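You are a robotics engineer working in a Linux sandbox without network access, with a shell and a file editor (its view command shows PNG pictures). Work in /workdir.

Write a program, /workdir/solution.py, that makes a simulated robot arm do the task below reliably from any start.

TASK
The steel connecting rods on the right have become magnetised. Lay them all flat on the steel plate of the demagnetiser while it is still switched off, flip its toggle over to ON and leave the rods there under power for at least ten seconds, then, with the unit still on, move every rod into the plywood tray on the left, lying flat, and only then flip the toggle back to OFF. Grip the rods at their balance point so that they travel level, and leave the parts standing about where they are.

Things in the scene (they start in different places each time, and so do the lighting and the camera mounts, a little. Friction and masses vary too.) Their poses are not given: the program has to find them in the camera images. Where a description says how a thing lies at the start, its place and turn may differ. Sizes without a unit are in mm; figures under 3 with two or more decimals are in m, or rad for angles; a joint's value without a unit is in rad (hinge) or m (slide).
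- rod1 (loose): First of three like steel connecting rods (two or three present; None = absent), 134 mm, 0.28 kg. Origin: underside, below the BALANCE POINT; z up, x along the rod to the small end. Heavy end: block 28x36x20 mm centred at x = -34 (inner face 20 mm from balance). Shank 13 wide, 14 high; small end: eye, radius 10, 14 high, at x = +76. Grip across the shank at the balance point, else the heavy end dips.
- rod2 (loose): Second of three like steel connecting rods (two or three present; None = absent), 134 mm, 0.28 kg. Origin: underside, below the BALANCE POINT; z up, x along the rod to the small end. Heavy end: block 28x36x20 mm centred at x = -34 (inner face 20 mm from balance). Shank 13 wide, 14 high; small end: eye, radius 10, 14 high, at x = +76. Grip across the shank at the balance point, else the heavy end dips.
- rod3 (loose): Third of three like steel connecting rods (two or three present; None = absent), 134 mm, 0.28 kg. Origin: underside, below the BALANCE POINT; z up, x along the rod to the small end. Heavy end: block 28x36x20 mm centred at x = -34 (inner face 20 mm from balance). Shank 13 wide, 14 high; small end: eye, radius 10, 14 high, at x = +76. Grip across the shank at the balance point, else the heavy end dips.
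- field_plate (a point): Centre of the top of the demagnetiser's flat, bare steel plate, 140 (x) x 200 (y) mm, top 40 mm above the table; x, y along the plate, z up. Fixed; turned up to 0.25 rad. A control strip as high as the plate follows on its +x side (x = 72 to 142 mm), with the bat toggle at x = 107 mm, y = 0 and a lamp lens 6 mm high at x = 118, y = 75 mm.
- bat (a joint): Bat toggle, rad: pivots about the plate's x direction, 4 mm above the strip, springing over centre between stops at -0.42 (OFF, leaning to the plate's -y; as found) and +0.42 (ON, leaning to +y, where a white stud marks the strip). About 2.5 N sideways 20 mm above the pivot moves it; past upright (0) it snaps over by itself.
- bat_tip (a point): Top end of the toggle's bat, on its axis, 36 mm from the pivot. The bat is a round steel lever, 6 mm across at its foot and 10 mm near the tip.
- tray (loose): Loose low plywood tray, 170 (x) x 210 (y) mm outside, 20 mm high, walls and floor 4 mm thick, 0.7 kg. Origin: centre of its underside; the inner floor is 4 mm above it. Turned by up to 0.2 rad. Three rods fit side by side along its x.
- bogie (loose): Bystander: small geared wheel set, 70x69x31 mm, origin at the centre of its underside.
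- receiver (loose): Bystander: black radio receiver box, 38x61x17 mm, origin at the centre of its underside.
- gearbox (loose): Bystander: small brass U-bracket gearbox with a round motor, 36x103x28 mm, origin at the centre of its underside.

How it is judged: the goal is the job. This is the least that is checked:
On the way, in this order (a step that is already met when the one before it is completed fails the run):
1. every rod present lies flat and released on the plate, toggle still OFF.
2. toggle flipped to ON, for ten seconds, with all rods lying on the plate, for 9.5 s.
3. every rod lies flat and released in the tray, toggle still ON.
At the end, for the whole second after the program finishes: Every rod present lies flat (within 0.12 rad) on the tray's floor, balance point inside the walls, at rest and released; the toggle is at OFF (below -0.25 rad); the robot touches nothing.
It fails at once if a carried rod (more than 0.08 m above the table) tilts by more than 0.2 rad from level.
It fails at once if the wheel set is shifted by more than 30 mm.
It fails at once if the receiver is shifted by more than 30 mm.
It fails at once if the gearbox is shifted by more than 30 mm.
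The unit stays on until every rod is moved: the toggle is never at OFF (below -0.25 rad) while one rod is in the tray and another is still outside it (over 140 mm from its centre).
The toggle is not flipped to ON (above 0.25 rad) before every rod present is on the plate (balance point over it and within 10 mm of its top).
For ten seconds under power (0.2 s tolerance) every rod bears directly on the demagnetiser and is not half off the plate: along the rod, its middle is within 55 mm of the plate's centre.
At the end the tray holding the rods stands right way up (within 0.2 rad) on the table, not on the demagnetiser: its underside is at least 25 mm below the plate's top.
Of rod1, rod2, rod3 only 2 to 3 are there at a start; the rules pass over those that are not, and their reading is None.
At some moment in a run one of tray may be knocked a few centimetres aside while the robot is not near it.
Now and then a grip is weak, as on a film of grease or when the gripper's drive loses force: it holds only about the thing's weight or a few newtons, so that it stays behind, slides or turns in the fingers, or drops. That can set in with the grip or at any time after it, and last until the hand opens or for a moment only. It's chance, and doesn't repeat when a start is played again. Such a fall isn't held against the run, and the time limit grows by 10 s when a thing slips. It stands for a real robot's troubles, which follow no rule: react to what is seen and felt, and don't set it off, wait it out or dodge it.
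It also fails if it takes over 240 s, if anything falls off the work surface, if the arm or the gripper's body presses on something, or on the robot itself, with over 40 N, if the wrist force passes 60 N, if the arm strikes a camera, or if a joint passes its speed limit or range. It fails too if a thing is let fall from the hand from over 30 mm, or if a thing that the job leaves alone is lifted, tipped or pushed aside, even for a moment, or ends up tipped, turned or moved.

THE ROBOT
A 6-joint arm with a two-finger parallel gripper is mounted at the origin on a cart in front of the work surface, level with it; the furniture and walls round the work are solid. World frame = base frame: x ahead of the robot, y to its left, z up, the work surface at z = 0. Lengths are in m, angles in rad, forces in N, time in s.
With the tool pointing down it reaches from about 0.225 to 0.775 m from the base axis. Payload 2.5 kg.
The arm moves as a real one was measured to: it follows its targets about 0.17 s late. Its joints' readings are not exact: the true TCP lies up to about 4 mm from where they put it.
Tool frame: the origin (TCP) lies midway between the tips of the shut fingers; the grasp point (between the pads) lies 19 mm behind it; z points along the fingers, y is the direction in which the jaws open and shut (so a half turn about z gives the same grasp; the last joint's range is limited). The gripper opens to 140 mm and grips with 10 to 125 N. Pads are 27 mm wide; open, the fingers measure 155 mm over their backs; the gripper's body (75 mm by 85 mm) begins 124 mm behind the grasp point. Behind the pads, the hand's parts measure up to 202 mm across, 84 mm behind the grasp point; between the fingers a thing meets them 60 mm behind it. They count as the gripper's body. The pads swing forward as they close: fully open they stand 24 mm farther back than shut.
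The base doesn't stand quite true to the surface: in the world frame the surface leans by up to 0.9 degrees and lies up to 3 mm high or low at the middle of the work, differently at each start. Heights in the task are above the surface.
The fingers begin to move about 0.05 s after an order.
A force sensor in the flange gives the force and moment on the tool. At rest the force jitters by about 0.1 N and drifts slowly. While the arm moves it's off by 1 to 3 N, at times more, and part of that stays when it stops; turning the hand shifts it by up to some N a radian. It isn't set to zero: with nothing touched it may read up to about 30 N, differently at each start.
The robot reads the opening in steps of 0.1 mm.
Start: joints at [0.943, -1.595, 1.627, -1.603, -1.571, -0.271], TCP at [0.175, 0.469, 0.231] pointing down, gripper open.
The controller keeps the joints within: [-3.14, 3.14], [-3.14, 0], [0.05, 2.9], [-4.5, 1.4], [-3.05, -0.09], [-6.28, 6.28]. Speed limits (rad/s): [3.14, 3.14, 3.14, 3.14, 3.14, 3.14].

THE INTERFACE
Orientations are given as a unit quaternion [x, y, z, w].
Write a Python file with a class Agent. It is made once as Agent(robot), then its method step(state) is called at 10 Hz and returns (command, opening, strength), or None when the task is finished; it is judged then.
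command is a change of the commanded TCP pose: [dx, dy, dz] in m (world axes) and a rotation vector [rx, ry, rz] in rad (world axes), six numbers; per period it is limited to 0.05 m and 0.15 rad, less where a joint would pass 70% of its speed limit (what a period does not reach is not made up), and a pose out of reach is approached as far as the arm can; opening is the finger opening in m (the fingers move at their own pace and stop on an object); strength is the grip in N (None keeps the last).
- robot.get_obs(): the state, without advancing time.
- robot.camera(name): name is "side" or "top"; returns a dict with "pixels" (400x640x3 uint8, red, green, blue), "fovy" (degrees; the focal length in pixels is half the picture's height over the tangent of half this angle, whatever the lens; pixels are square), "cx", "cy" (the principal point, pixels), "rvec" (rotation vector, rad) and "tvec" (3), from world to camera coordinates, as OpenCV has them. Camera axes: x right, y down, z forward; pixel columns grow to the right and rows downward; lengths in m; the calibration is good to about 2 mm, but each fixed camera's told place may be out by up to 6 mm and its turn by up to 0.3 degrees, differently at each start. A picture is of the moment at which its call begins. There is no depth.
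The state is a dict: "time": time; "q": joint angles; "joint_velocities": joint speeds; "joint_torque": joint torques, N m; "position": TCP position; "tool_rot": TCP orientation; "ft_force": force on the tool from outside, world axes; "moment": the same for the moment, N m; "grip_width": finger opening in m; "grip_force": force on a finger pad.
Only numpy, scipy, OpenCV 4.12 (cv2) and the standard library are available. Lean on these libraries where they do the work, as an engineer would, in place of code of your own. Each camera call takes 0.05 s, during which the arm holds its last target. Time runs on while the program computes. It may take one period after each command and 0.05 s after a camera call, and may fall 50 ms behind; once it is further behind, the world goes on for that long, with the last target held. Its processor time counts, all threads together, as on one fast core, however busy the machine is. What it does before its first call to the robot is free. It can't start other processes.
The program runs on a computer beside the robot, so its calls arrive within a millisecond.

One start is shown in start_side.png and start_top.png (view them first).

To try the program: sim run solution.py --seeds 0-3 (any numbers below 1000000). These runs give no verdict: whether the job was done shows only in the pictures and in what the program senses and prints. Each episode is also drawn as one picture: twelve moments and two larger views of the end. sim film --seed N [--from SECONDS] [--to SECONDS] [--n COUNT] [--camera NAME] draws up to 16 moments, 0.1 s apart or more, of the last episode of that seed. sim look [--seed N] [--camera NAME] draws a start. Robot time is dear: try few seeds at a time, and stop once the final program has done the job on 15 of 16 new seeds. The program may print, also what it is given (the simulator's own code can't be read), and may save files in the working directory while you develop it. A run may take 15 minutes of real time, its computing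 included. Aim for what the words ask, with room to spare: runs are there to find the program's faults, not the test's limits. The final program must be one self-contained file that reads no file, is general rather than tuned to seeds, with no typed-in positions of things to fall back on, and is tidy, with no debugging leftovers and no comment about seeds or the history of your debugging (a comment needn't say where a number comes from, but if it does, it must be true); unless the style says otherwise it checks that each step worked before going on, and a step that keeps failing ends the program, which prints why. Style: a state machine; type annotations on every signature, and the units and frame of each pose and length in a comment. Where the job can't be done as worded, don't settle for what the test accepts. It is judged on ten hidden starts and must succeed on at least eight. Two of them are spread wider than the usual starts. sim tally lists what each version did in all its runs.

View /workdir/start_side.png

View /workdir/start_top.png

```bash
cd /workdir; ls -la; sim --help; sim run --help; sim look --help; sim film --help; nproc; python3 -V
```

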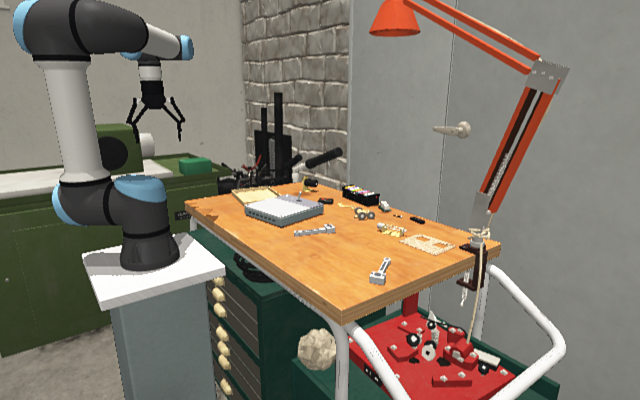

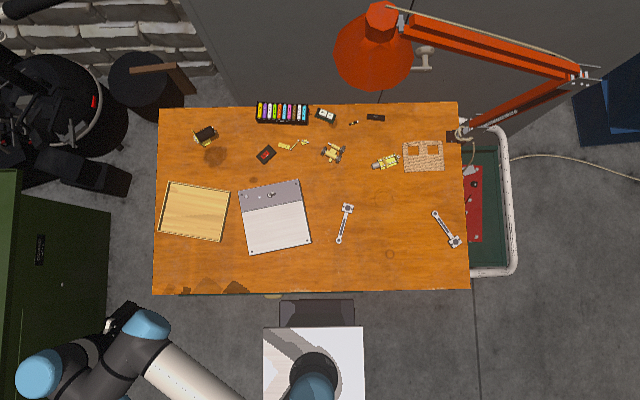

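```text
total 796
drwxr-xr-x  3 agent agent   4096 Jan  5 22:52 .
drwxr-xr-x 23 root  root    4096 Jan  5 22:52 ..
drwxr-xr-x  2 agent agent   4096 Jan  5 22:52 pics
-rw-r--r--  1 agent agent 360724 Jan  1  1970 start_side.png
-rw-r--r--  1 agent agent 436589 Jan  1  1970 start_top.png
usage: sim [-h] {run,look,film,tally} ...

positional arguments:
  {run,look,film,tally}

options:
  -h, --help            show this help message and exit
usage: sim run [-h] [--seeds SEEDS] [--film] program

positional arguments:
  program

options:
  -h, --help     show this help message and exit
  --seeds SEEDS
  --film
usage: sim look [-h] [--seed SEED] [--camera CAMERA]

options:
  -h, --help       show this help message and exit
  --seed SEED
  --camera CAMERA
usage: sim film [-h] [--seed SEED] [--from START] [--to STOP] [--n N]
                [--camera CAMERA]

options:
  -h, --help       show this help message and exit
  --seed SEED
  --from START
  --to STOP
  --n N
  --camera CAMERA
4
Python 3.13.15
```

```bash
cd /workdir; sim tally; sim look --seed 1; sim look --seed 2 --camera top; ls -la pics; mkdir -p data
cat > grab.py <<'E'
import numpy as np, pickle, os, time
class Agent:
    def __init__(s, robot): s.r=robot
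    def step(s, st):
        d={'st':st,'top':[s.r.camera('top') for _ in range(3)],'side':[s.r.camera('side') for _ in range(3)]}
        n='data/s_%08d.pkl'%(abs(hash(tuple(np.round(d['top'][0]['tvec'],7))))%10**8)
        pickle.dump(d,open(n,'wb')); print(n)
        print(st)
        for c in('top','side'): print({k:v for k,v in d[c][0].items() if k!='pixels'})
        return None
E
time sim run grab.py --seeds 0-3
```

```text
no runs yet
picture: /workdir/pics/look_1.png
picture: /workdir/pics/look_2.png
total 800
drwxr-xr-x 2 agent agent   4096 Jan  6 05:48 .
drwxr-xr-x 3 agent agent   4096 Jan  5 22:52 ..
-rw-r--r-- 1 agent agent 363111 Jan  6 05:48 look_1.png
-rw-r--r-- 1 agent agent 445634 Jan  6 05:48 look_2.png
seed 0: ran (1.6 s)
  peaks (forces smoothed over 0.04 s; joint_speed as a share of its limit): {'wrist_N': 0.03, 'joint_speed': 0.0}
  printed:
    data/s_02551867.pkl
    {'time': 0.0, 'q': array([ 0.942696, -1.5945  ,  1.6272  , -1.6035  , -1.5708  , -0.271308]), 'joint_velocities': array([ 5.00926097e-04,  9.22427619e-05, -6.67055726e-04, -1.11367873e-03,
            1.18219011e-04, -7.81155716e-04]), 'joint_torque': array([ 1.64174983e-02, -2.29359532e+01, -2.36832720e+01, -2.66832053e+00,
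           -2.66349542e-02,  1.59903169e-02]), 'position': array([0.1746376 , 0.46851912, 0.23119886]), 'tool_rot': array([8.21361788e-01, 5.70407585e-01, 2.33910882e-06, 1.12906502e-06]), 'ft_force': array([ 3.23529288,  5.62669748, -9.38698347]), 'moment': array([ 0.1392877 , -0.1833967 , -0.06063269]), 'grip_force': 0.0, 'grip_width': 0.14003000000000002}
    {'fovy': 50.6273463281799, 'cx': 318.57966880561065, 'cy': 194.20557412715976, 'rvec': array([ 2.14468933, -2.14003897,  0.15038846]), 'tvec': array([-0.01570114,  0.5661167 ,  1.31003469])}
    {'fovy': 53.854143235319675, 'cx': 319.49606383216707, 'cy': 204.05135919782768, 'rvec': array([ 1.75329802, -0.60994141,  0.42775049]), 'tvec': array([-0.45760688,  0.16514895,  1.05368408])}
seed 1: ran (1.6 s)
  peaks (forces smoothed over 0.04 s; joint_speed as a share of its limit): {'wrist_N': 0.02, 'joint_speed': 0.0}
  printed:
    data/s_96891558.pkl
    {'time': 0.0, 'q': array([ 0.942696, -1.5945  ,  1.6272  , -1.6035  , -1.5708  , -0.271296]), 'joint_velocities': array([-9.32492189e-05,  1.68658878e-04, -4.12948658e-04,  2.85281832e-04,
            9.10473617e-04,  7.16604083e-04]), 'joint_torque': array([-3.14791756e-01, -2.23598937e+01, -2.37008214e+01, -2.69021137e+00,
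            9.19484491e-03,  3.73271075e-02]), 'position': array([0.1746376 , 0.46851912, 0.23119886]), 'tool_rot': array([8.21365211e-01, 5.70402656e-01, 2.33911559e-06, 1.12905098e-06]), 'ft_force': array([ 0.67448199, -5.78585158, -2.43194005]), 'moment': array([-0.04977861,  0.02915479, -0.06263666]), 'grip_force': 0.0, 'grip_width': 0.14003000000000002}
    {'fovy': 50.6273463281799, 'cx': 318.57966880561065, 'cy': 194.20557412715976, 'rvec': array([ 2.14742612, -2.18822961,  0.1261749 ]), 'tvec': array([-0.02140379,  0.53388509,  1.32257391])}
    {'fovy': 53.854143235319675, 'cx': 319.49606383216707, 'cy': 204.05135919782768, 'rvec': array([ 1.80353423, -0.61246633,  0.41889117]), 'tvec': array([-0.46634792,  0.15308732,  1.05456294])}
seed 2: ran (1.6 s)
  peaks (forces smoothed over 0.04 s; joint_speed as a share of its limit): {'wrist_N': 0.03, 'joint_speed': 0.0}
  printed:
    data/s_05490950.pkl
    {'time': 0.0, 'q': array([ 0.942696, -1.5945  ,  1.6272  , -1.6035  , -1.5708  , -0.271296]), 'joint_velocities': array([-0.00023674, -0.00025428,  0.00060934,  0.00027304,  0.00058022,
           -0.00089661]), 'joint_torque': array([ 9.72880507e-02, -2.31683238e+01, -2.36756167e+01, -2.66266670e+00,
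           -2.07577843e-02, -2.87299742e-02]), 'position': array([0.1746376 , 0.46851912, 0.23119886]), 'tool_rot': array([8.21365211e-01, 5.70402656e-01, 2.33911559e-06, 1.12905098e-06]), 'ft_force': array([-0.24718302, -1.8580106 , -8.16789626]), 'moment': array([ 0.06987779,  0.11186537, -0.02583007]), 'grip_force': 0.0, 'grip_width': 0.14003000000000002}
    {'fovy': 50.6273463281799, 'cx': 318.57966880561065, 'cy': 194.20557412715976, 'rvec': array([ 2.10616356, -2.17124163,  0.13919023]), 'tvec': array([-0.00992111,  0.55042518,  1.33376029])}
    {'fovy': 53.854143235319675, 'cx': 319.49606383216707, 'cy': 204.05135919782768, 'rvec': array([ 1.75343373, -0.58888808,  0.42085159]), 'tvec': array([-0.45967205,  0.18049978,  1.05156924])}
seed 3: ran (1.6 s)
  peaks (forces smoothed over 0.04 s; joint_speed as a share of its limit): {'wrist_N': 0.03, 'joint_speed': 0.0}
  printed:
    data/s_94214278.pkl
    {'time': 0.0, 'q': array([ 0.942696, -1.5945  ,  1.6272  , -1.6035  , -1.5708  , -0.271296]), 'joint_velocities': array([-0.00058156,  0.00027245, -0.00067548,  0.00118349, -0.0006968 ,
           -0.00022255]), 'joint_torque': array([ 4.08190473e-01, -2.33258002e+01, -2.36778237e+01, -2.61327204e+00,
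            2.36923540e-02, -5.68566292e-03]), 'position': array([0.1746376 , 0.46851912, 0.23119886]), 'tool_rot': array([8.21365211e-01, 5.70402656e-01, 2.33911559e-06, 1.12905098e-06]), 'ft_force': array([2.78405881, 0.27309826, 0.81528253]), 'moment': array([-0.00044881, -0.03774877, -0.01075681]), 'grip_force': 0.0, 'grip_width': 0.14003000000000002}
    {'fovy': 50.6273463281799, 'cx': 318.57966880561065, 'cy': 194.20557412715976, 'rvec': array([ 2.12889981, -2.15665821,  0.1465798 ]), 'tvec': array([-0.01996897,  0.54579573,  1.32527996])}
    {'fovy': 53.854143235319675, 'cx': 319.49606383216707, 'cy': 204.05135919782768, 'rvec': array([ 1.78874694, -0.55324577,  0.47397475]), 'tvec': array([-0.46292829,  0.12274056,  1.06037551])}
4 run

real	0m9.575s
user	0m0.032s
sys	0m0.008s
```

```bash
cd /workdir; mv data/s_02551867.pkl data/0.pkl; mv data/s_96891558.pkl data/1.pkl; mv data/s_05490950.pkl data/2.pkl; mv data/s_94214278.pkl data/3.pkl
sim run grab.py --seeds 4-15 | awk '/^seed/{gsub(":","",$2);s=$2} /data\/s_/{print "mv "$1" data/"s".pkl"}' | sh; ls data
cat > vis.py <<'E'
import numpy as np, cv2, pickle
def ortho(c,z=0,x0=.2,x1=.95,y0=-.6,y1=.6,res=.002,img=None):
    R=cv2.Rodrigues(c['rvec'])[0];f=200/np.tan(np.radians(c['fovy'])/2)
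    X,Y=np.meshgrid(np.arange(x1,x0,-res),np.arange(y1,y0,-res),indexing='ij')
    P=np.stack([X,Y,X*0+z],-1)@R.T+c['tvec']
    return cv2.remap(c['pixels'] if img is None else img,(f*P[...,0]/P[...,2]+c['cx']).astype('f4'),(f*P[...,1]/P[...,2]+c['cy']).astype('f4'),cv2.INTER_CUBIC)[...,::-1]
def L(i): return pickle.load(open(f'data/{i}.pkl','rb'))
if __name__=='__main__':
    ims=[ortho(L(i)['top'][0],res=.0025) for i in range(16)]
    cv2.imwrite('pics/a.png',np.vstack([np.hstack(ims[i:i+4]) for i in range(0,16,4)]))
    d=L(0)
    for n in('top','side'):
        c=d[n][0];print(-cv2.Rodrigues(c['rvec'])[0].T@c['tvec'], (d[n][0]['pixels'].astype(float)-d[n][1]['pixels']).std())
    cv2.imwrite('pics/b.png',np.vstack([cv2.resize(d['top'][0]['pixels'][150:290,150:480,::-1],None,fx=5,fy=5,interpolation=cv2.INTER_NEAREST),cv2.resize(d['side'][0]['pixels'][170:310,170:500,::-1],None,fx=5,fy=5,interpolation=cv2.INTER_NEAREST)]))
E
python3 vis.py
```

View /workdir/pics/a.png

View /workdir/pics/b.png

```text
0.pkl
1.pkl
10.pkl
11.pkl
12.pkl
13.pkl
14.pkl
15.pkl
2.pkl
3.pkl
4.pkl
5.pkl
6.pkl
7.pkl
8.pkl
9.pkl
[ 0.3688117  -0.02330303  1.37853561] 3.0718078276472713
[-0.21361347 -1.05997014  0.42161708] 0.9649906792848846
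```

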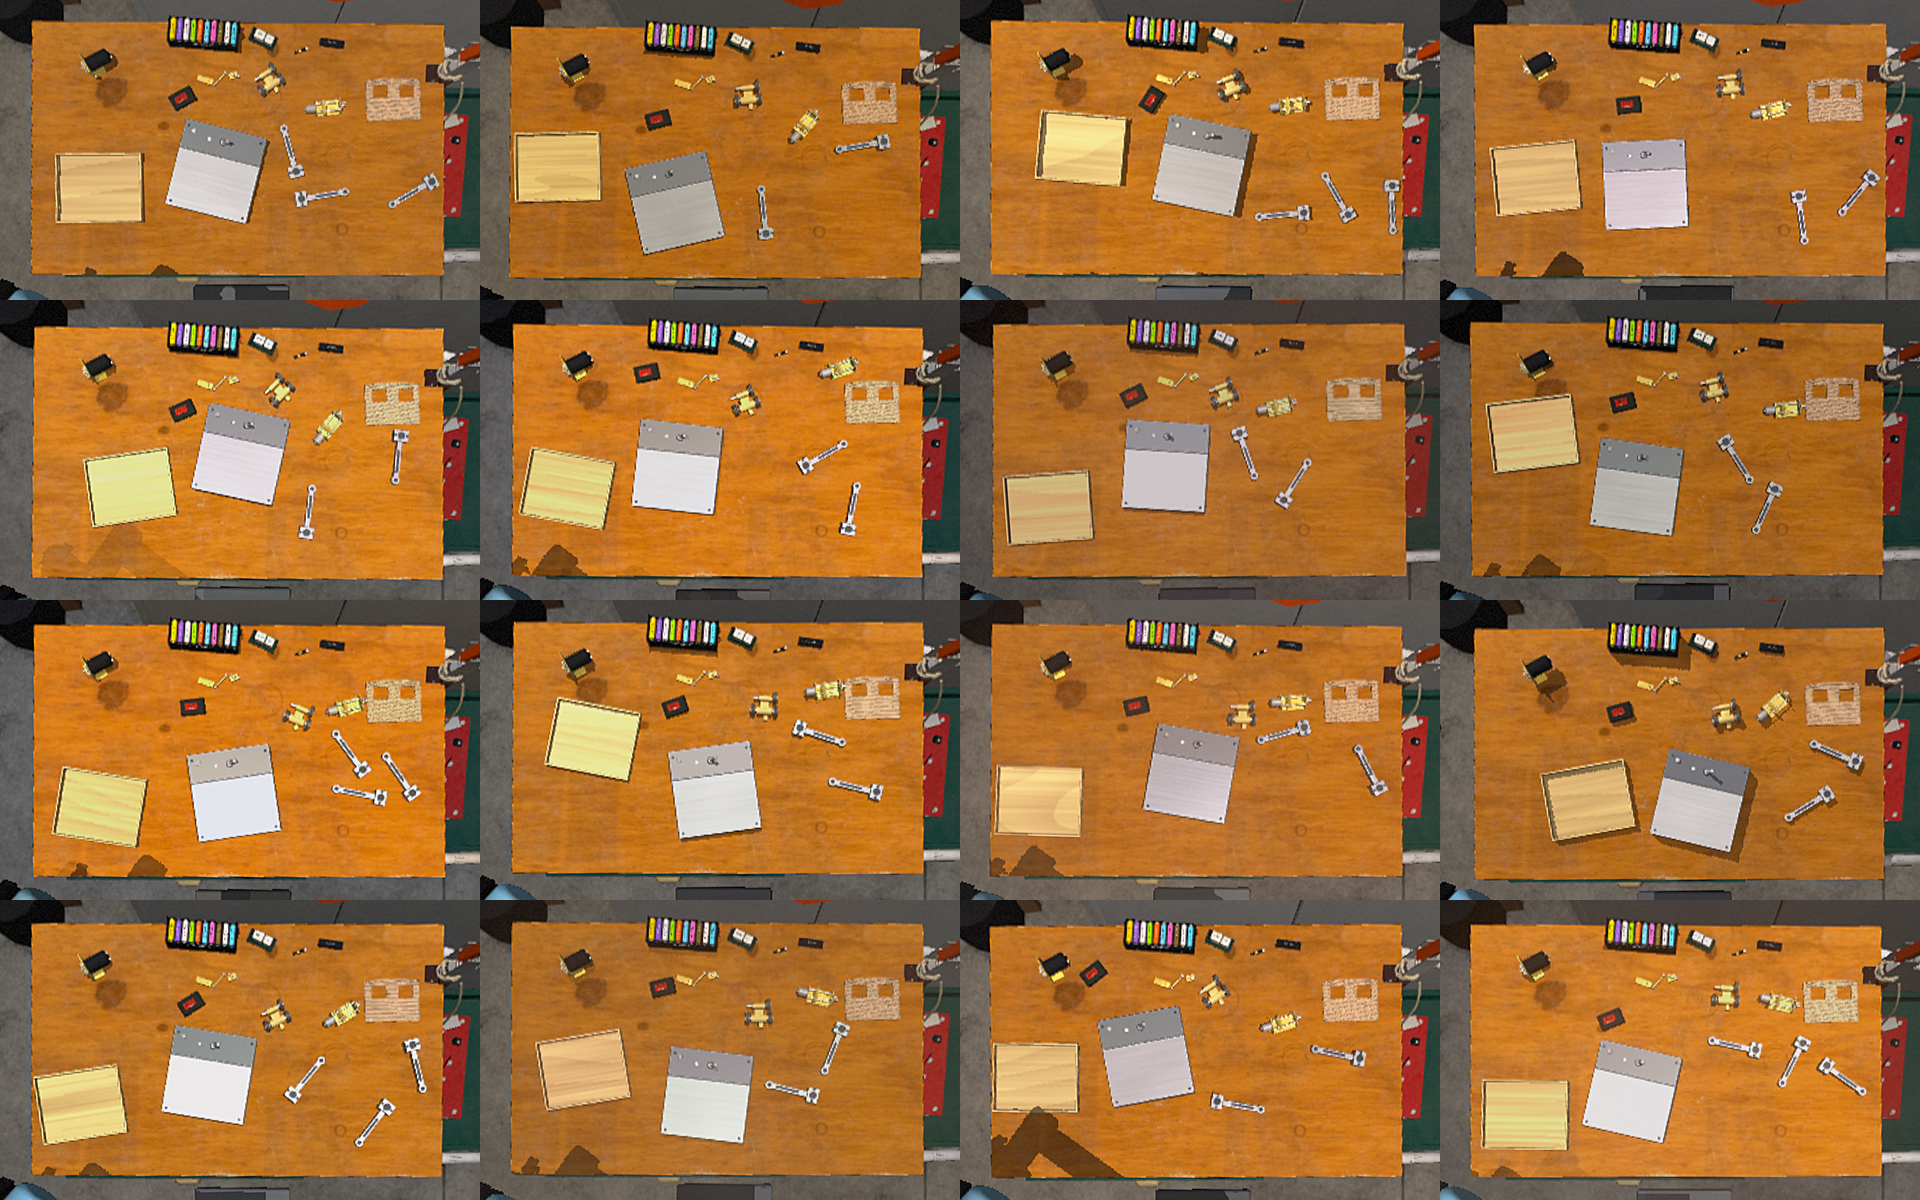

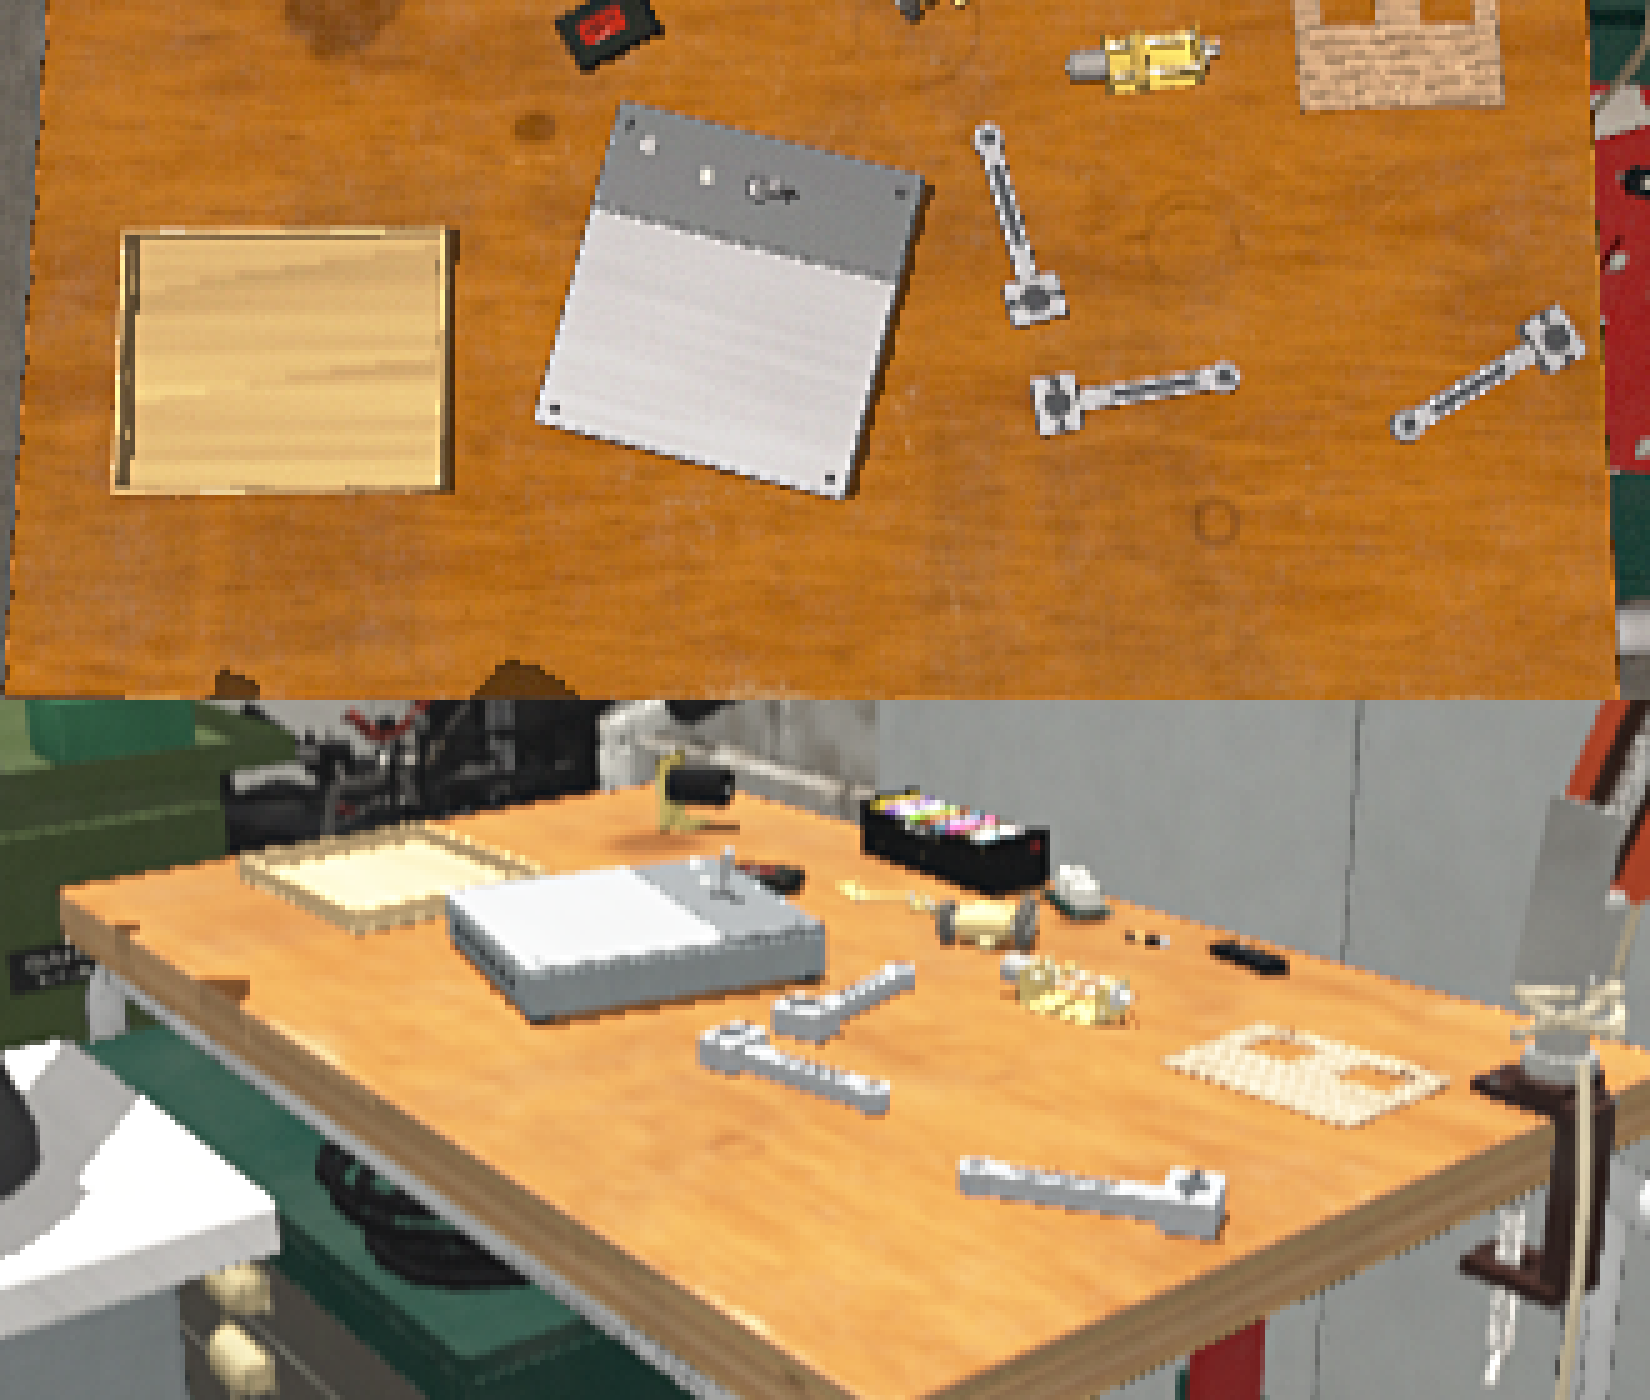

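```bash
cd /workdir; cat > p_vision.py <<'E'
"""Demagnetise connecting rods: table -> plate, ON, wait, plate -> tray, OFF.

Units are m, rad, s, N and N m throughout. Frames:
  world  the robot's base as its joint readings give it: x ahead, y left, z up
  rod    origin under the balance point, x to the small end, z up
  plate  origin at the centre of the steel plate's top, x to the control strip
  tray   origin at the centre of the tray's underside, x along its short side
  tool   origin (TCP) between the shut fingertips, z along the fingers
A "height" is measured up from the table's surface; a "z" is a world coordinate.
"""
from __future__ import annotations

from dataclasses import dataclass, replace
from enum import Enum, auto
from typing import Any, Callable, Generator, Optional

import cv2
import numpy as np
from scipy.ndimage import map_coordinates, maximum_filter
from scipy.optimize import least_squares
from scipy.spatial.transform import Rotation
from scipy.special import expit

Array = np.ndarray

# Rod, m, rod frame.
BLOCK_X, BLOCK_HALF, BLOCK_TOP = -0.034, (0.014, 0.018), 0.020
SHANK_WIDTH, SHANK_TOP = 0.013, 0.014
EYE_X, EYE_RADIUS = 0.076, 0.010
ROD_MIDDLE_X = 0.019
BIG_BORE_RADIUS, SMALL_BORE_RADIUS = 0.0100, 0.0050
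GROOVE_X, GROOVE_HALF = 0.024, (0.032, 0.0025)

# Demagnetiser, m, plate frame (PLATE_HEIGHT: above the table).
PLATE_HEIGHT, PLATE_HALF = 0.040, (0.070, 0.100)
UNIT_X, UNIT_HALF = 0.036, (0.106, 0.100)

# Tray, m, tray frame.
TRAY_HALF, TRAY_HEIGHT, TRAY_WALL = (0.085, 0.105), 0.020, 0.004

# Rectified top view: lower corner (m, world x and y), cell size (m), cells.
MAP_ORIGIN, MAP_CELL, MAP_SHAPE = np.array([0.18, -0.66]), 0.002, (340, 660)


def wrap(angle: float, period: float = 2 * np.pi) -> float:
    """The equivalent angle (rad) nearest to zero."""
    return (angle + period / 2) % period - period / 2


def box_distance(points: Array, centre_x: float, half: tuple[float, float]) -> Array:
    """Signed distance (m) of xy points from a rectangle on their frame's x axis (m)."""
    return np.maximum(np.abs(points[..., 0] - centre_x) - half[0], np.abs(points[..., 1]) - half[1])


def disc_distance(points: Array, centre_x: float, radius: float) -> Array:
    """Signed distance (m) of xy points from a disc on their frame's x axis (m)."""
    return np.hypot(points[..., 0] - centre_x, points[..., 1]) - radius


def grid(xs: Array, ys: Array) -> Array:
    """All (x, y) pairs, shape (len(xs), len(ys), 2), in the arguments' unit and frame."""
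    return np.stack(np.meshgrid(xs, ys, indexing="ij"), axis=-1)


@dataclass(frozen=True)
class Pose:
    """A planar pose in the world frame: x, y in m, yaw in rad."""

    x: float
    y: float
    yaw: float

    @property
    def xy(self) -> Array:
        """Position, m, world frame."""
        return np.array([self.x, self.y])

    @property
    def axes(self) -> Array:
        """Rows: the pose's x and y directions in the world frame."""
        c, s = np.cos(self.yaw), np.sin(self.yaw)
        return np.array([[c, s], [-s, c]])

    def to_world(self, points: Any) -> Array:
        """xy points (m) from this pose's frame to the world frame."""
        return np.asarray(points) @ self.axes + self.xy

    def to_local(self, points: Array) -> Array:
        """xy points (m) from the world frame to this pose's frame."""
        return (points - self.xy) @ self.axes.T

    def moved(self, dx: float, dy: float, turn: float = 0.0) -> Pose:
        """The pose shifted (m, own frame) and then turned (rad)."""
        return Pose(*self.to_world((dx, dy)), self.yaw + turn)


class Table:
    """Kalman estimate of the table's plane in the world frame, refined by touch."""

    CENTRE = np.array([0.5, 0.0])  # m, world: the point the plane is expanded about
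    TOUCH_SIGMA = 0.0008  # m

    def __init__(self) -> None:
        self.plane = np.zeros(3)  # z at CENTRE (m), slope along x, slope along y
        self.covariance = np.diag([0.003, 0.008, 0.008]) ** 2

    def z(self, xy: Array) -> Array:
        """World z (m) of the surface under world xy (m)."""
        return self.plane[0] + (xy - self.CENTRE) @ self.plane[1:]

    def sigma(self, xy: Array) -> float:
        """Standard deviation (m) of the z that a touch at world xy (m) would find."""
        row = np.r_[1.0, xy - self.CENTRE]
        return float(np.sqrt(row @ self.covariance @ row + self.TOUCH_SIGMA ** 2))

    def add_touch(self, xy: Array, z: float) -> None:
        """Take in that the surface was felt at world xy, z (m), unless that is implausible."""
        row, sigma, error = np.r_[1.0, xy - self.CENTRE], self.sigma(xy), z - self.z(xy)
        if abs(error) < 3.5 * sigma:
            gain = self.covariance @ row / sigma ** 2
            self.plane = self.plane + gain * error
            self.covariance = self.covariance - np.outer(gain, row @ self.covariance)


class View:
    """One camera picture with its mapping to and from the world."""

    def __init__(self, shot: dict[str, Any], table: Table, shift: Array) -> None:
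        """shift: correction (m, world xy) to the camera's told place."""
        self.table = table
        self.rgb = shot["pixels"].astype(np.float32)
        self.hue, self.saturation, self.value = cv2.split(cv2.cvtColor(self.rgb, cv2.COLOR_RGB2HSV))
        self.whiteness = self.value * (1 - self.saturation)
        self.focal = self.rgb.shape[0] / 2 / np.tan(np.radians(shot["fovy"]) / 2)  # pixels
        self.principal = np.array([shot["cx"], shot["cy"]])  # pixels
        self.rotation = cv2.Rodrigues(np.asarray(shot["rvec"], float))[0]  # world to camera
        self.centre = -self.rotation.T @ np.asarray(shot["tvec"]) + np.r_[shift, 0.0]  # m, world

    def project(self, xy: Array, height: Any) -> Array:
        """Pixels (column, row) of points at world xy (m) and a height (m)."""
        points = np.concatenate([xy, (self.table.z(xy) + height)[..., None]], axis=-1)
        seen = (points - self.centre) @ self.rotation.T
        return self.focal * seen[..., :2] / seen[..., 2:] + self.principal

    def unproject(self, pixels: Array, height: float) -> Array:
        """World xy (m) at which the pixels' rays come down to a height (m)."""
        flat = (pixels - self.principal) / self.focal
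        rays = np.concatenate([flat, np.ones_like(flat[..., :1])], axis=-1) @ self.rotation
        drop = self.table.z(self.centre[:2]) + height - self.centre[2]
        reach = drop / (rays[..., 2] - rays[..., :2] @ self.table.plane[1:])
        return self.centre[:2] + reach[..., None] * rays[..., :2]

    def sample(self, image: Array, xy: Array, height: Any) -> Array:
        """The image's values at a 2-D array of world xy (m) and heights (m)."""
        pixels = self.project(xy, height).astype(np.float32)
        return cv2.remap(image.astype(np.float32, copy=False), pixels, None, cv2.INTER_LINEAR)

    def rectify(self, image: Array, height: float) -> Array:
        """The image on the map's grid (rows: world x, columns: world y) at a height (m)."""
        return self.sample(image, MAP_ORIGIN + MAP_CELL * grid(*map(np.arange, MAP_SHAPE)), height)

    def steel(self) -> Array:
        """Mask of the grey pixels."""
        return (self.saturation < 0.22) & (self.value > 50)

    def plywood(self) -> Array:
        """Mask of the pale yellow pixels."""
        return (np.abs(self.hue - 46) < 22) & (np.abs(self.saturation - 0.44) < 0.21)

    def bench(self) -> Array:
        """Mask of the deep orange pixels."""
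        return (np.abs(self.hue - 32) < 16) & (self.saturation >= 0.65)


def find_box(view: View, mask: Array, half: tuple[float, float], height: float) -> Optional[Pose]:
    """World pose of the centre of a box on the bench, given its colour mask, half sizes and height (m).

    A search for the whole outline is followed by a fit to those of its edges that are not hidden.
    """
    coarse = 2 * MAP_CELL  # m
    evidence = view.rectify(mask.astype(np.float32) - view.bench(), height)[::2, ::2]
    cells = grid(*[coarse * np.arange(-40, 41)] * 2)
    best, start = -np.inf, None
    for yaw in np.arange(-0.72, 0.73, 0.06):
        distance = box_distance(Pose(0, 0, yaw).to_local(cells), 0, half)
        outline = -np.sign(distance) * (np.abs(distance) < 0.014)
        _, score, _, (column, row) = cv2.minMaxLoc(cv2.filter2D(evidence, -1, outline / np.abs(outline).sum()))
        if score > best:
            best, start = score, Pose(*(MAP_ORIGIN + coarse * np.array([row, column])), yaw)
    if best < 0.3:
        return None

    normals = np.repeat([[1, 0], [-1, 0], [0, 1], [0, -1]], 40, axis=0)
    along = np.tile(np.linspace(-0.92, 0.92, 40), 4)[:, None]
    border = (normals + along * normals[:, ::-1]) * half  # m, box frame
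    step, span = 0.0005, 0.012  # m, across the edge
    across = np.arange(-span + step / 2, span, step)
    probes = start.to_world(border[:, None] + across[:, None] * normals[:, None])
    clear = (view.sample(mask, probes, height)[:, 0] > 0.9) & (view.sample(view.bench(), probes, height)[:, -1] > 0.9)
    if min(clear[:80].sum(), clear[80:].sum()) < 12:
        return None
    profile = view.sample(view.saturation, probes, height)[clear]
    midway = (np.median(profile[:, 0]) + np.median(profile[:, -1])) / 2
    offset = span - step * np.argmax(profile[:, ::-1] < midway, axis=1)
    normals = normals[clear]
    edge = start.to_world(border[clear] + offset[:, None] * normals)
    foot = view.unproject(view.project(edge, height), 0.0)
    faces_camera = np.sum((start.to_local(view.centre[:2]) - border[clear]) * normals, axis=1) > 0
    edge[faces_camera] = foot[faces_camera]

    def misfit(p: Array) -> Array:
        """Distances (m) of the edge points from a box at world pose p[:3], swollen by p[3] (m)."""
        gaps = np.sum((Pose(*p[:3]).to_local(edge) - border[clear]) * normals, axis=1) - p[3]
        return np.r_[gaps, p[3]]

    fit = least_squares(misfit, [start.x, start.y, start.yaw, 0.0], loss="soft_l1", f_scale=0.001)
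    return Pose(*fit.x[:3])


def rod_shapes(upper: Array, lower: Array) -> tuple[Array, Array]:
    """Signed distances (m) from a rod's outline and from its dark bores and groove.

    upper, lower: xy (m, rod frame) where rays meet the levels of the block's and the shank's top.
    """
    outline = np.minimum.reduce([
        box_distance(upper, BLOCK_X, BLOCK_HALF),
        box_distance(lower, (BLOCK_X + EYE_X) / 2, ((EYE_X - BLOCK_X) / 2, SHANK_WIDTH / 2)),
        disc_distance(lower, EYE_X, EYE_RADIUS)])
    marks = np.minimum.reduce([
        disc_distance(upper, BLOCK_X, BIG_BORE_RADIUS),
        box_distance(lower, GROOVE_X, GROOVE_HALF),
        disc_distance(lower, EYE_X, SMALL_BORE_RADIUS)])
    return outline, marks


def fit_rod(view: View, start: Pose, height: float) -> tuple[Pose, float]:
    """Refine the world pose of a rod whose underside is at a height (m); also gives a match, 0 to 1."""
    corners = view.project(start.to_world(grid([-0.06, 0.10], [-0.03, 0.03])), height).reshape(-1, 2)
    low = np.maximum(corners.min(axis=0).astype(int), 0)
    high = np.minimum(corners.max(axis=0).astype(int) + 2, view.value.shape[::-1])
    pixels = grid(np.arange(low[0], high[0]), np.arange(low[1], high[1])).reshape(-1, 2)
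    upper, lower = (view.unproject(pixels, height + top) for top in (BLOCK_TOP, SHANK_TOP))
    near = rod_shapes(start.to_local(upper), start.to_local(lower))[0] < 0.007
    upper, lower, seen = upper[near], lower[near], view.whiteness[pixels[near, 1], pixels[near, 0]]

    def layers(p: Array) -> Array:
        """Per pixel: 1, cover by the rod and cover by its marks, for world pose p."""
        outline, marks = rod_shapes(Pose(*p).to_local(upper), Pose(*p).to_local(lower))
        return np.c_[np.ones(len(seen)), expit(-outline / 0.0007), expit(-marks / 0.0007)]

    def misfit(p: Array) -> Array:
        """Grey levels that a rod at world pose p leaves unexplained."""
        basis = layers(p)
        return basis @ np.linalg.lstsq(basis, seen, rcond=None)[0] - seen

    fit = least_squares(misfit, [start.x, start.y, start.yaw], x_scale=[0.001, 0.001, 0.02], max_nfev=15)
    basis = layers(fit.x)
    inside = basis[:, 1] > 0.8
    if inside.sum() < 50:
        return start, 0.0
    return Pose(*fit.x), float(-np.corrcoef(basis[inside, 2], seen[inside])[0, 1])


def rod_candidates(view: View, height: float) -> list[tuple[float, Pose]]:
    """Rough world poses of what look like rods at a height (m): a dark bore in a light block, with a shank."""
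    cells = grid(*[MAP_CELL * np.arange(-8, 9)] * 2)
    radius = np.linalg.norm(cells, axis=-1)
    bore, ring = radius < BIG_BORE_RADIUS - 0.002, np.abs(radius - BIG_BORE_RADIUS - 0.003) < 0.0015
    response = cv2.filter2D(view.rectify(view.whiteness, height + BLOCK_TOP), -1, ring / ring.sum() - bore / bore.sum())
    response *= cv2.blur(view.rectify(view.saturation, height + BLOCK_TOP), (9, 9)) < 0.3
    peaks = np.argwhere((response == maximum_filter(response, 9)) & (response > 15))
    peaks = peaks[np.argsort(-response[tuple(peaks.T)])[:14]]

    body = grid(np.arange(-0.048, 0.087, 0.002), np.arange(-0.018, 0.019, 0.0015)).reshape(-1, 2)
    body = body[rod_shapes(body, body)[0] < -0.001]  # m, rod frame
    pattern = expit(rod_shapes(body, body)[1] / 0.001)
    pattern = (pattern - pattern.mean()) / pattern.std()
    tops = height + np.where(body[:, 0] < BLOCK_X + BLOCK_HALF[0], BLOCK_TOP, SHANK_TOP)
    yaws = np.linspace(-np.pi, np.pi, 240, endpoint=False)
    fan = np.array([Pose(0, 0, yaw).to_world(body - (BLOCK_X, 0)) for yaw in yaws])
    found = []
    for centre in MAP_ORIGIN + MAP_CELL * peaks:
        shade, colour = np.moveaxis(view.sample(np.dstack([view.whiteness, view.saturation]), centre + fan, tops), -1, 0)
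        scores = shade @ pattern / len(pattern) / (shade.std(axis=1) + 1) - (colour > 0.35).mean(axis=1)
        found.append((scores.max(), Pose(*centre, yaws[scores.argmax()]).moved(-BLOCK_X, 0)))
    return found
E
cat > tv.py <<'E'
from p_vision import *
from vis import L
import time
acc=[];accp=[];acct=[]
for i in range(16):
    d=L(i);v=View(d['top'][0],Table(),np.zeros(2));t=time.process_time()
    u=find_box(v,v.steel(),UNIT_HALF,.04);tr=find_box(v,v.plywood(),TRAY_HALF,.02);t1=time.process_time()
    c=rod_candidates(v,0);t2=time.process_time()
    r=[(s,)+fit_rod(v,p,0) for s,p in c if s>.2]
    print(i,np.round([u.x,u.y,u.yaw,tr.x,tr.y,tr.yaw],3),[(round(float(s),2),round(m,2)) for s,p,m in r],np.round([t1-t,t2-t1,time.process_time()-t2],2))
    for s,p,m in r:
        if m>.7: acc.append(v.sample(v.rgb,p.to_world(grid(np.arange(-.06,.1,.0002),np.arange(-.03,.03,.0002))),.017))
    accp.append(v.sample(v.rgb,u.to_world(grid(np.arange(-.12,.1199,.0003),np.arange(-.12,.12,.0003))),.04))
    acct.append(v.sample(v.rgb,tr.to_world(grid(np.arange(-.12,.1199,.0003),np.arange(-.12,.12,.0003))),.02))
cv2.imwrite('pics/a.png',np.hstack([np.mean(a,0)[:800] for a in(acc,accp,acct)])[...,::-1])
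E
python3 tv.py
```

View /workdir/pics/a.png

```text
0 [ 0.519  0.058 -0.246  0.481  0.35   0.011] [(0.65, 0.72), (0.69, 0.81), (0.66, 0.73), (0.37, 0.14), (0.37, -0.04), (0.37, -0.15), (0.39, 0.13), (0.39, -0.14), (0.37, 0.1), (0.36, -0.07), (0.33, 0.08), (0.33, 0.13)] [0.28 0.32 0.14]
1 [0.443 0.11  0.224 0.533 0.403 0.017] [(0.68, 0.82), (0.59, 0.71), (0.32, 0.33), (0.36, 0.04), (0.35, -0.1), (0.36, 0.14), (0.35, 0.12), (0.34, 0.16), (0.37, -0.12), (0.35, 0.11), (0.35, -0.07), (0.37, -0.07), (0.31, 0.31), (0.29, 0.37)] [0.24 0.25 0.2 ]
2 [ 0.533 -0.005 -0.206  0.579  0.295 -0.093] [(0.68, 0.76), (0.67, 0.78), (0.74, 0.78), (0.39, 0.03), (0.39, 0.02), (0.38, -0.12), (0.38, -0.06), (0.35, 0.12), (0.38, -0.13), (0.39, -0.05), (0.41, 0.06), (0.39, -0.05), (0.37, 0.09)] [0.23 0.26 0.17]
3 [0.487 0.084 0.043 0.505 0.357 0.098] [(0.65, 0.76), (0.73, 0.79), (0.29, 0.33), (0.27, 0.3), (0.29, 0.1), (0.23, 0.2), (0.35, 0.36), (0.37, 0.35)] [0.24 0.24 0.1 ]
4 [ 0.561 -0.002 -0.214  0.482  0.273  0.143] [(0.64, 0.8), (0.36, 0.15), (0.37, -0.12), (0.36, 0.01), (0.37, 0.03), (0.35, -0.06), (0.37, 0.04), (0.34, -0.17), (0.34, -0.05), (0.37, -0.05), (0.35, 0.02), (0.7, 0.77), (0.36, 0.02), (0.35, -0.11)] [0.23 0.26 0.19]
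5 [ 0.529  0.104 -0.112  0.479  0.379 -0.184] [(0.71, 0.8), (0.54, 0.73), (0.38, -0.04), (0.34, 0.11), (0.31, 0.32), (0.35, 0.08), (0.37, 0.1), (0.38, -0.01), (0.38, -0.12), (0.33, 0.03), (0.33, 0.0), (0.35, -0.03)] [0.24 0.25 0.16]
6 [ 0.532  0.083 -0.061  0.432  0.376  0.073] [(0.76, 0.82), (0.68, 0.82), (0.26, -0.08), (0.25, 0.31), (0.3, 0.07), (0.38, 0.39), (0.23, 0.21), (0.34, 0.16), (0.34, 0.16)] [0.24 0.26 0.13]
7 [ 0.48   0.106 -0.135  0.616  0.365  0.123] [(0.71, 0.81), (0.7, 0.79), (0.36, 0.1), (0.34, 0.34), (0.36, -0.0), (0.35, 0.06), (0.35, -0.05), (0.35, -0.04), (0.34, 0.37), (0.34, -0.07), (0.34, -0.02), (0.36, 0.06), (0.36, 0.39)] [0.25 0.26 0.23]
8 [ 0.466  0.015  0.143  0.433  0.349 -0.159] [(0.71, 0.79), (0.7, 0.73), (0.69, 0.78), (0.36, 0.18), (0.27, 0.03), (0.32, 0.31), (0.23, 0.2), (0.25, 0.17), (0.27, -0.15), (0.26, 0.05), (0.26, -0.07), (0.26, -0.1), (0.28, 0.18)] [0.23 0.26 0.16]
9 [ 0.474  0.013  0.137  0.602  0.315 -0.193] [(0.67, 0.74), (0.68, 0.73), (0.37, 0.21), (0.31, -0.03), (0.3, 0.14), (0.32, 0.29), (0.29, -0.06), (0.25, 0.05), (0.29, 0.02), (0.27, 0.07), (0.29, 0.2), (0.28, -0.05)] [0.24 0.25 0.16]
10 [ 0.513  0.021 -0.177  0.448  0.399 -0.035] [(0.66, 0.73), (0.3, 0.33), (0.62, 0.71), (0.38, 0.01), (0.34, 0.02), (0.38, -0.16), (0.39, 0.01), (0.39, 0.01), (0.35, 0.05), (0.38, 0.02), (0.34, 0.0), (0.31, 0.31), (0.3, 0.04), (0.34, -0.1)] [0.26 0.25 0.18]
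11 [ 0.447 -0.048 -0.235  0.45   0.229  0.182] [(0.73, 0.77), (0.71, 0.77), (0.36, -0.06), (0.37, -0.01), (0.32, 0.06), (0.36, 0.15), (0.36, -0.03), (0.37, 0.06), (0.35, 0.05), (0.35, 0.13), (0.38, 0.16), (0.36, 0.12)] [0.25 0.25 0.16]
12 [ 0.509  0.075 -0.163  0.439  0.395  0.157] [(0.7, 0.8), (0.75, 0.81), (0.67, 0.8), (0.32, -0.11), (0.34, 0.05), (0.37, 0.21), (0.29, 0.17), (0.34, 0.16), (0.35, -0.01), (0.31, 0.09), (0.34, -0.07), (0.35, -0.03), (0.32, 0.15)] [0.22 0.25 0.16]
13 [ 0.462  0.031 -0.119  0.525  0.339  0.162] [(0.69, 0.73), (0.71, 0.81), (0.32, -0.14), (0.29, 0.05), (0.32, -0.01), (0.3, 0.05), (0.32, -0.03), (0.39, 0.08), (0.33, 0.04), (0.31, -0.02), (0.3, -0.0), (0.31, 0.11), (0.37, -0.05), (0.23, 0.21)] [0.24 0.23 0.2 ]
14 [ 0.555  0.132  0.184  0.505  0.408 -0.006] [(0.73, 0.79), (0.65, 0.74), (0.37, 0.03), (0.36, 0.05), (0.38, -0.08), (0.36, 0.03), (0.37, 0.12), (0.36, 0.01), (0.35, 0.01), (0.36, -0.18), (0.36, -0.08), (0.34, 0.07), (0.34, -0.16), (0.37, 0.01)] [0.23 0.25 0.19]
15 [ 0.469  0.116 -0.227  0.413  0.384 -0.014] [(0.63, 0.75), (0.7, 0.77), (0.64, 0.7), (0.24, 0.22), (0.34, 0.1), (0.37, -0.1), (0.36, 0.18), (0.37, 0.09), (0.24, 0.39), (0.34, 0.12), (0.35, 0.1), (0.33, 0.05)] [0.24 0.25 0.2 ]
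[ WARN:0@14.143] global loadsave.cpp:1063 imwrite_ Unsupported depth image for selected encoder is fallbacked to CV_8U.
```

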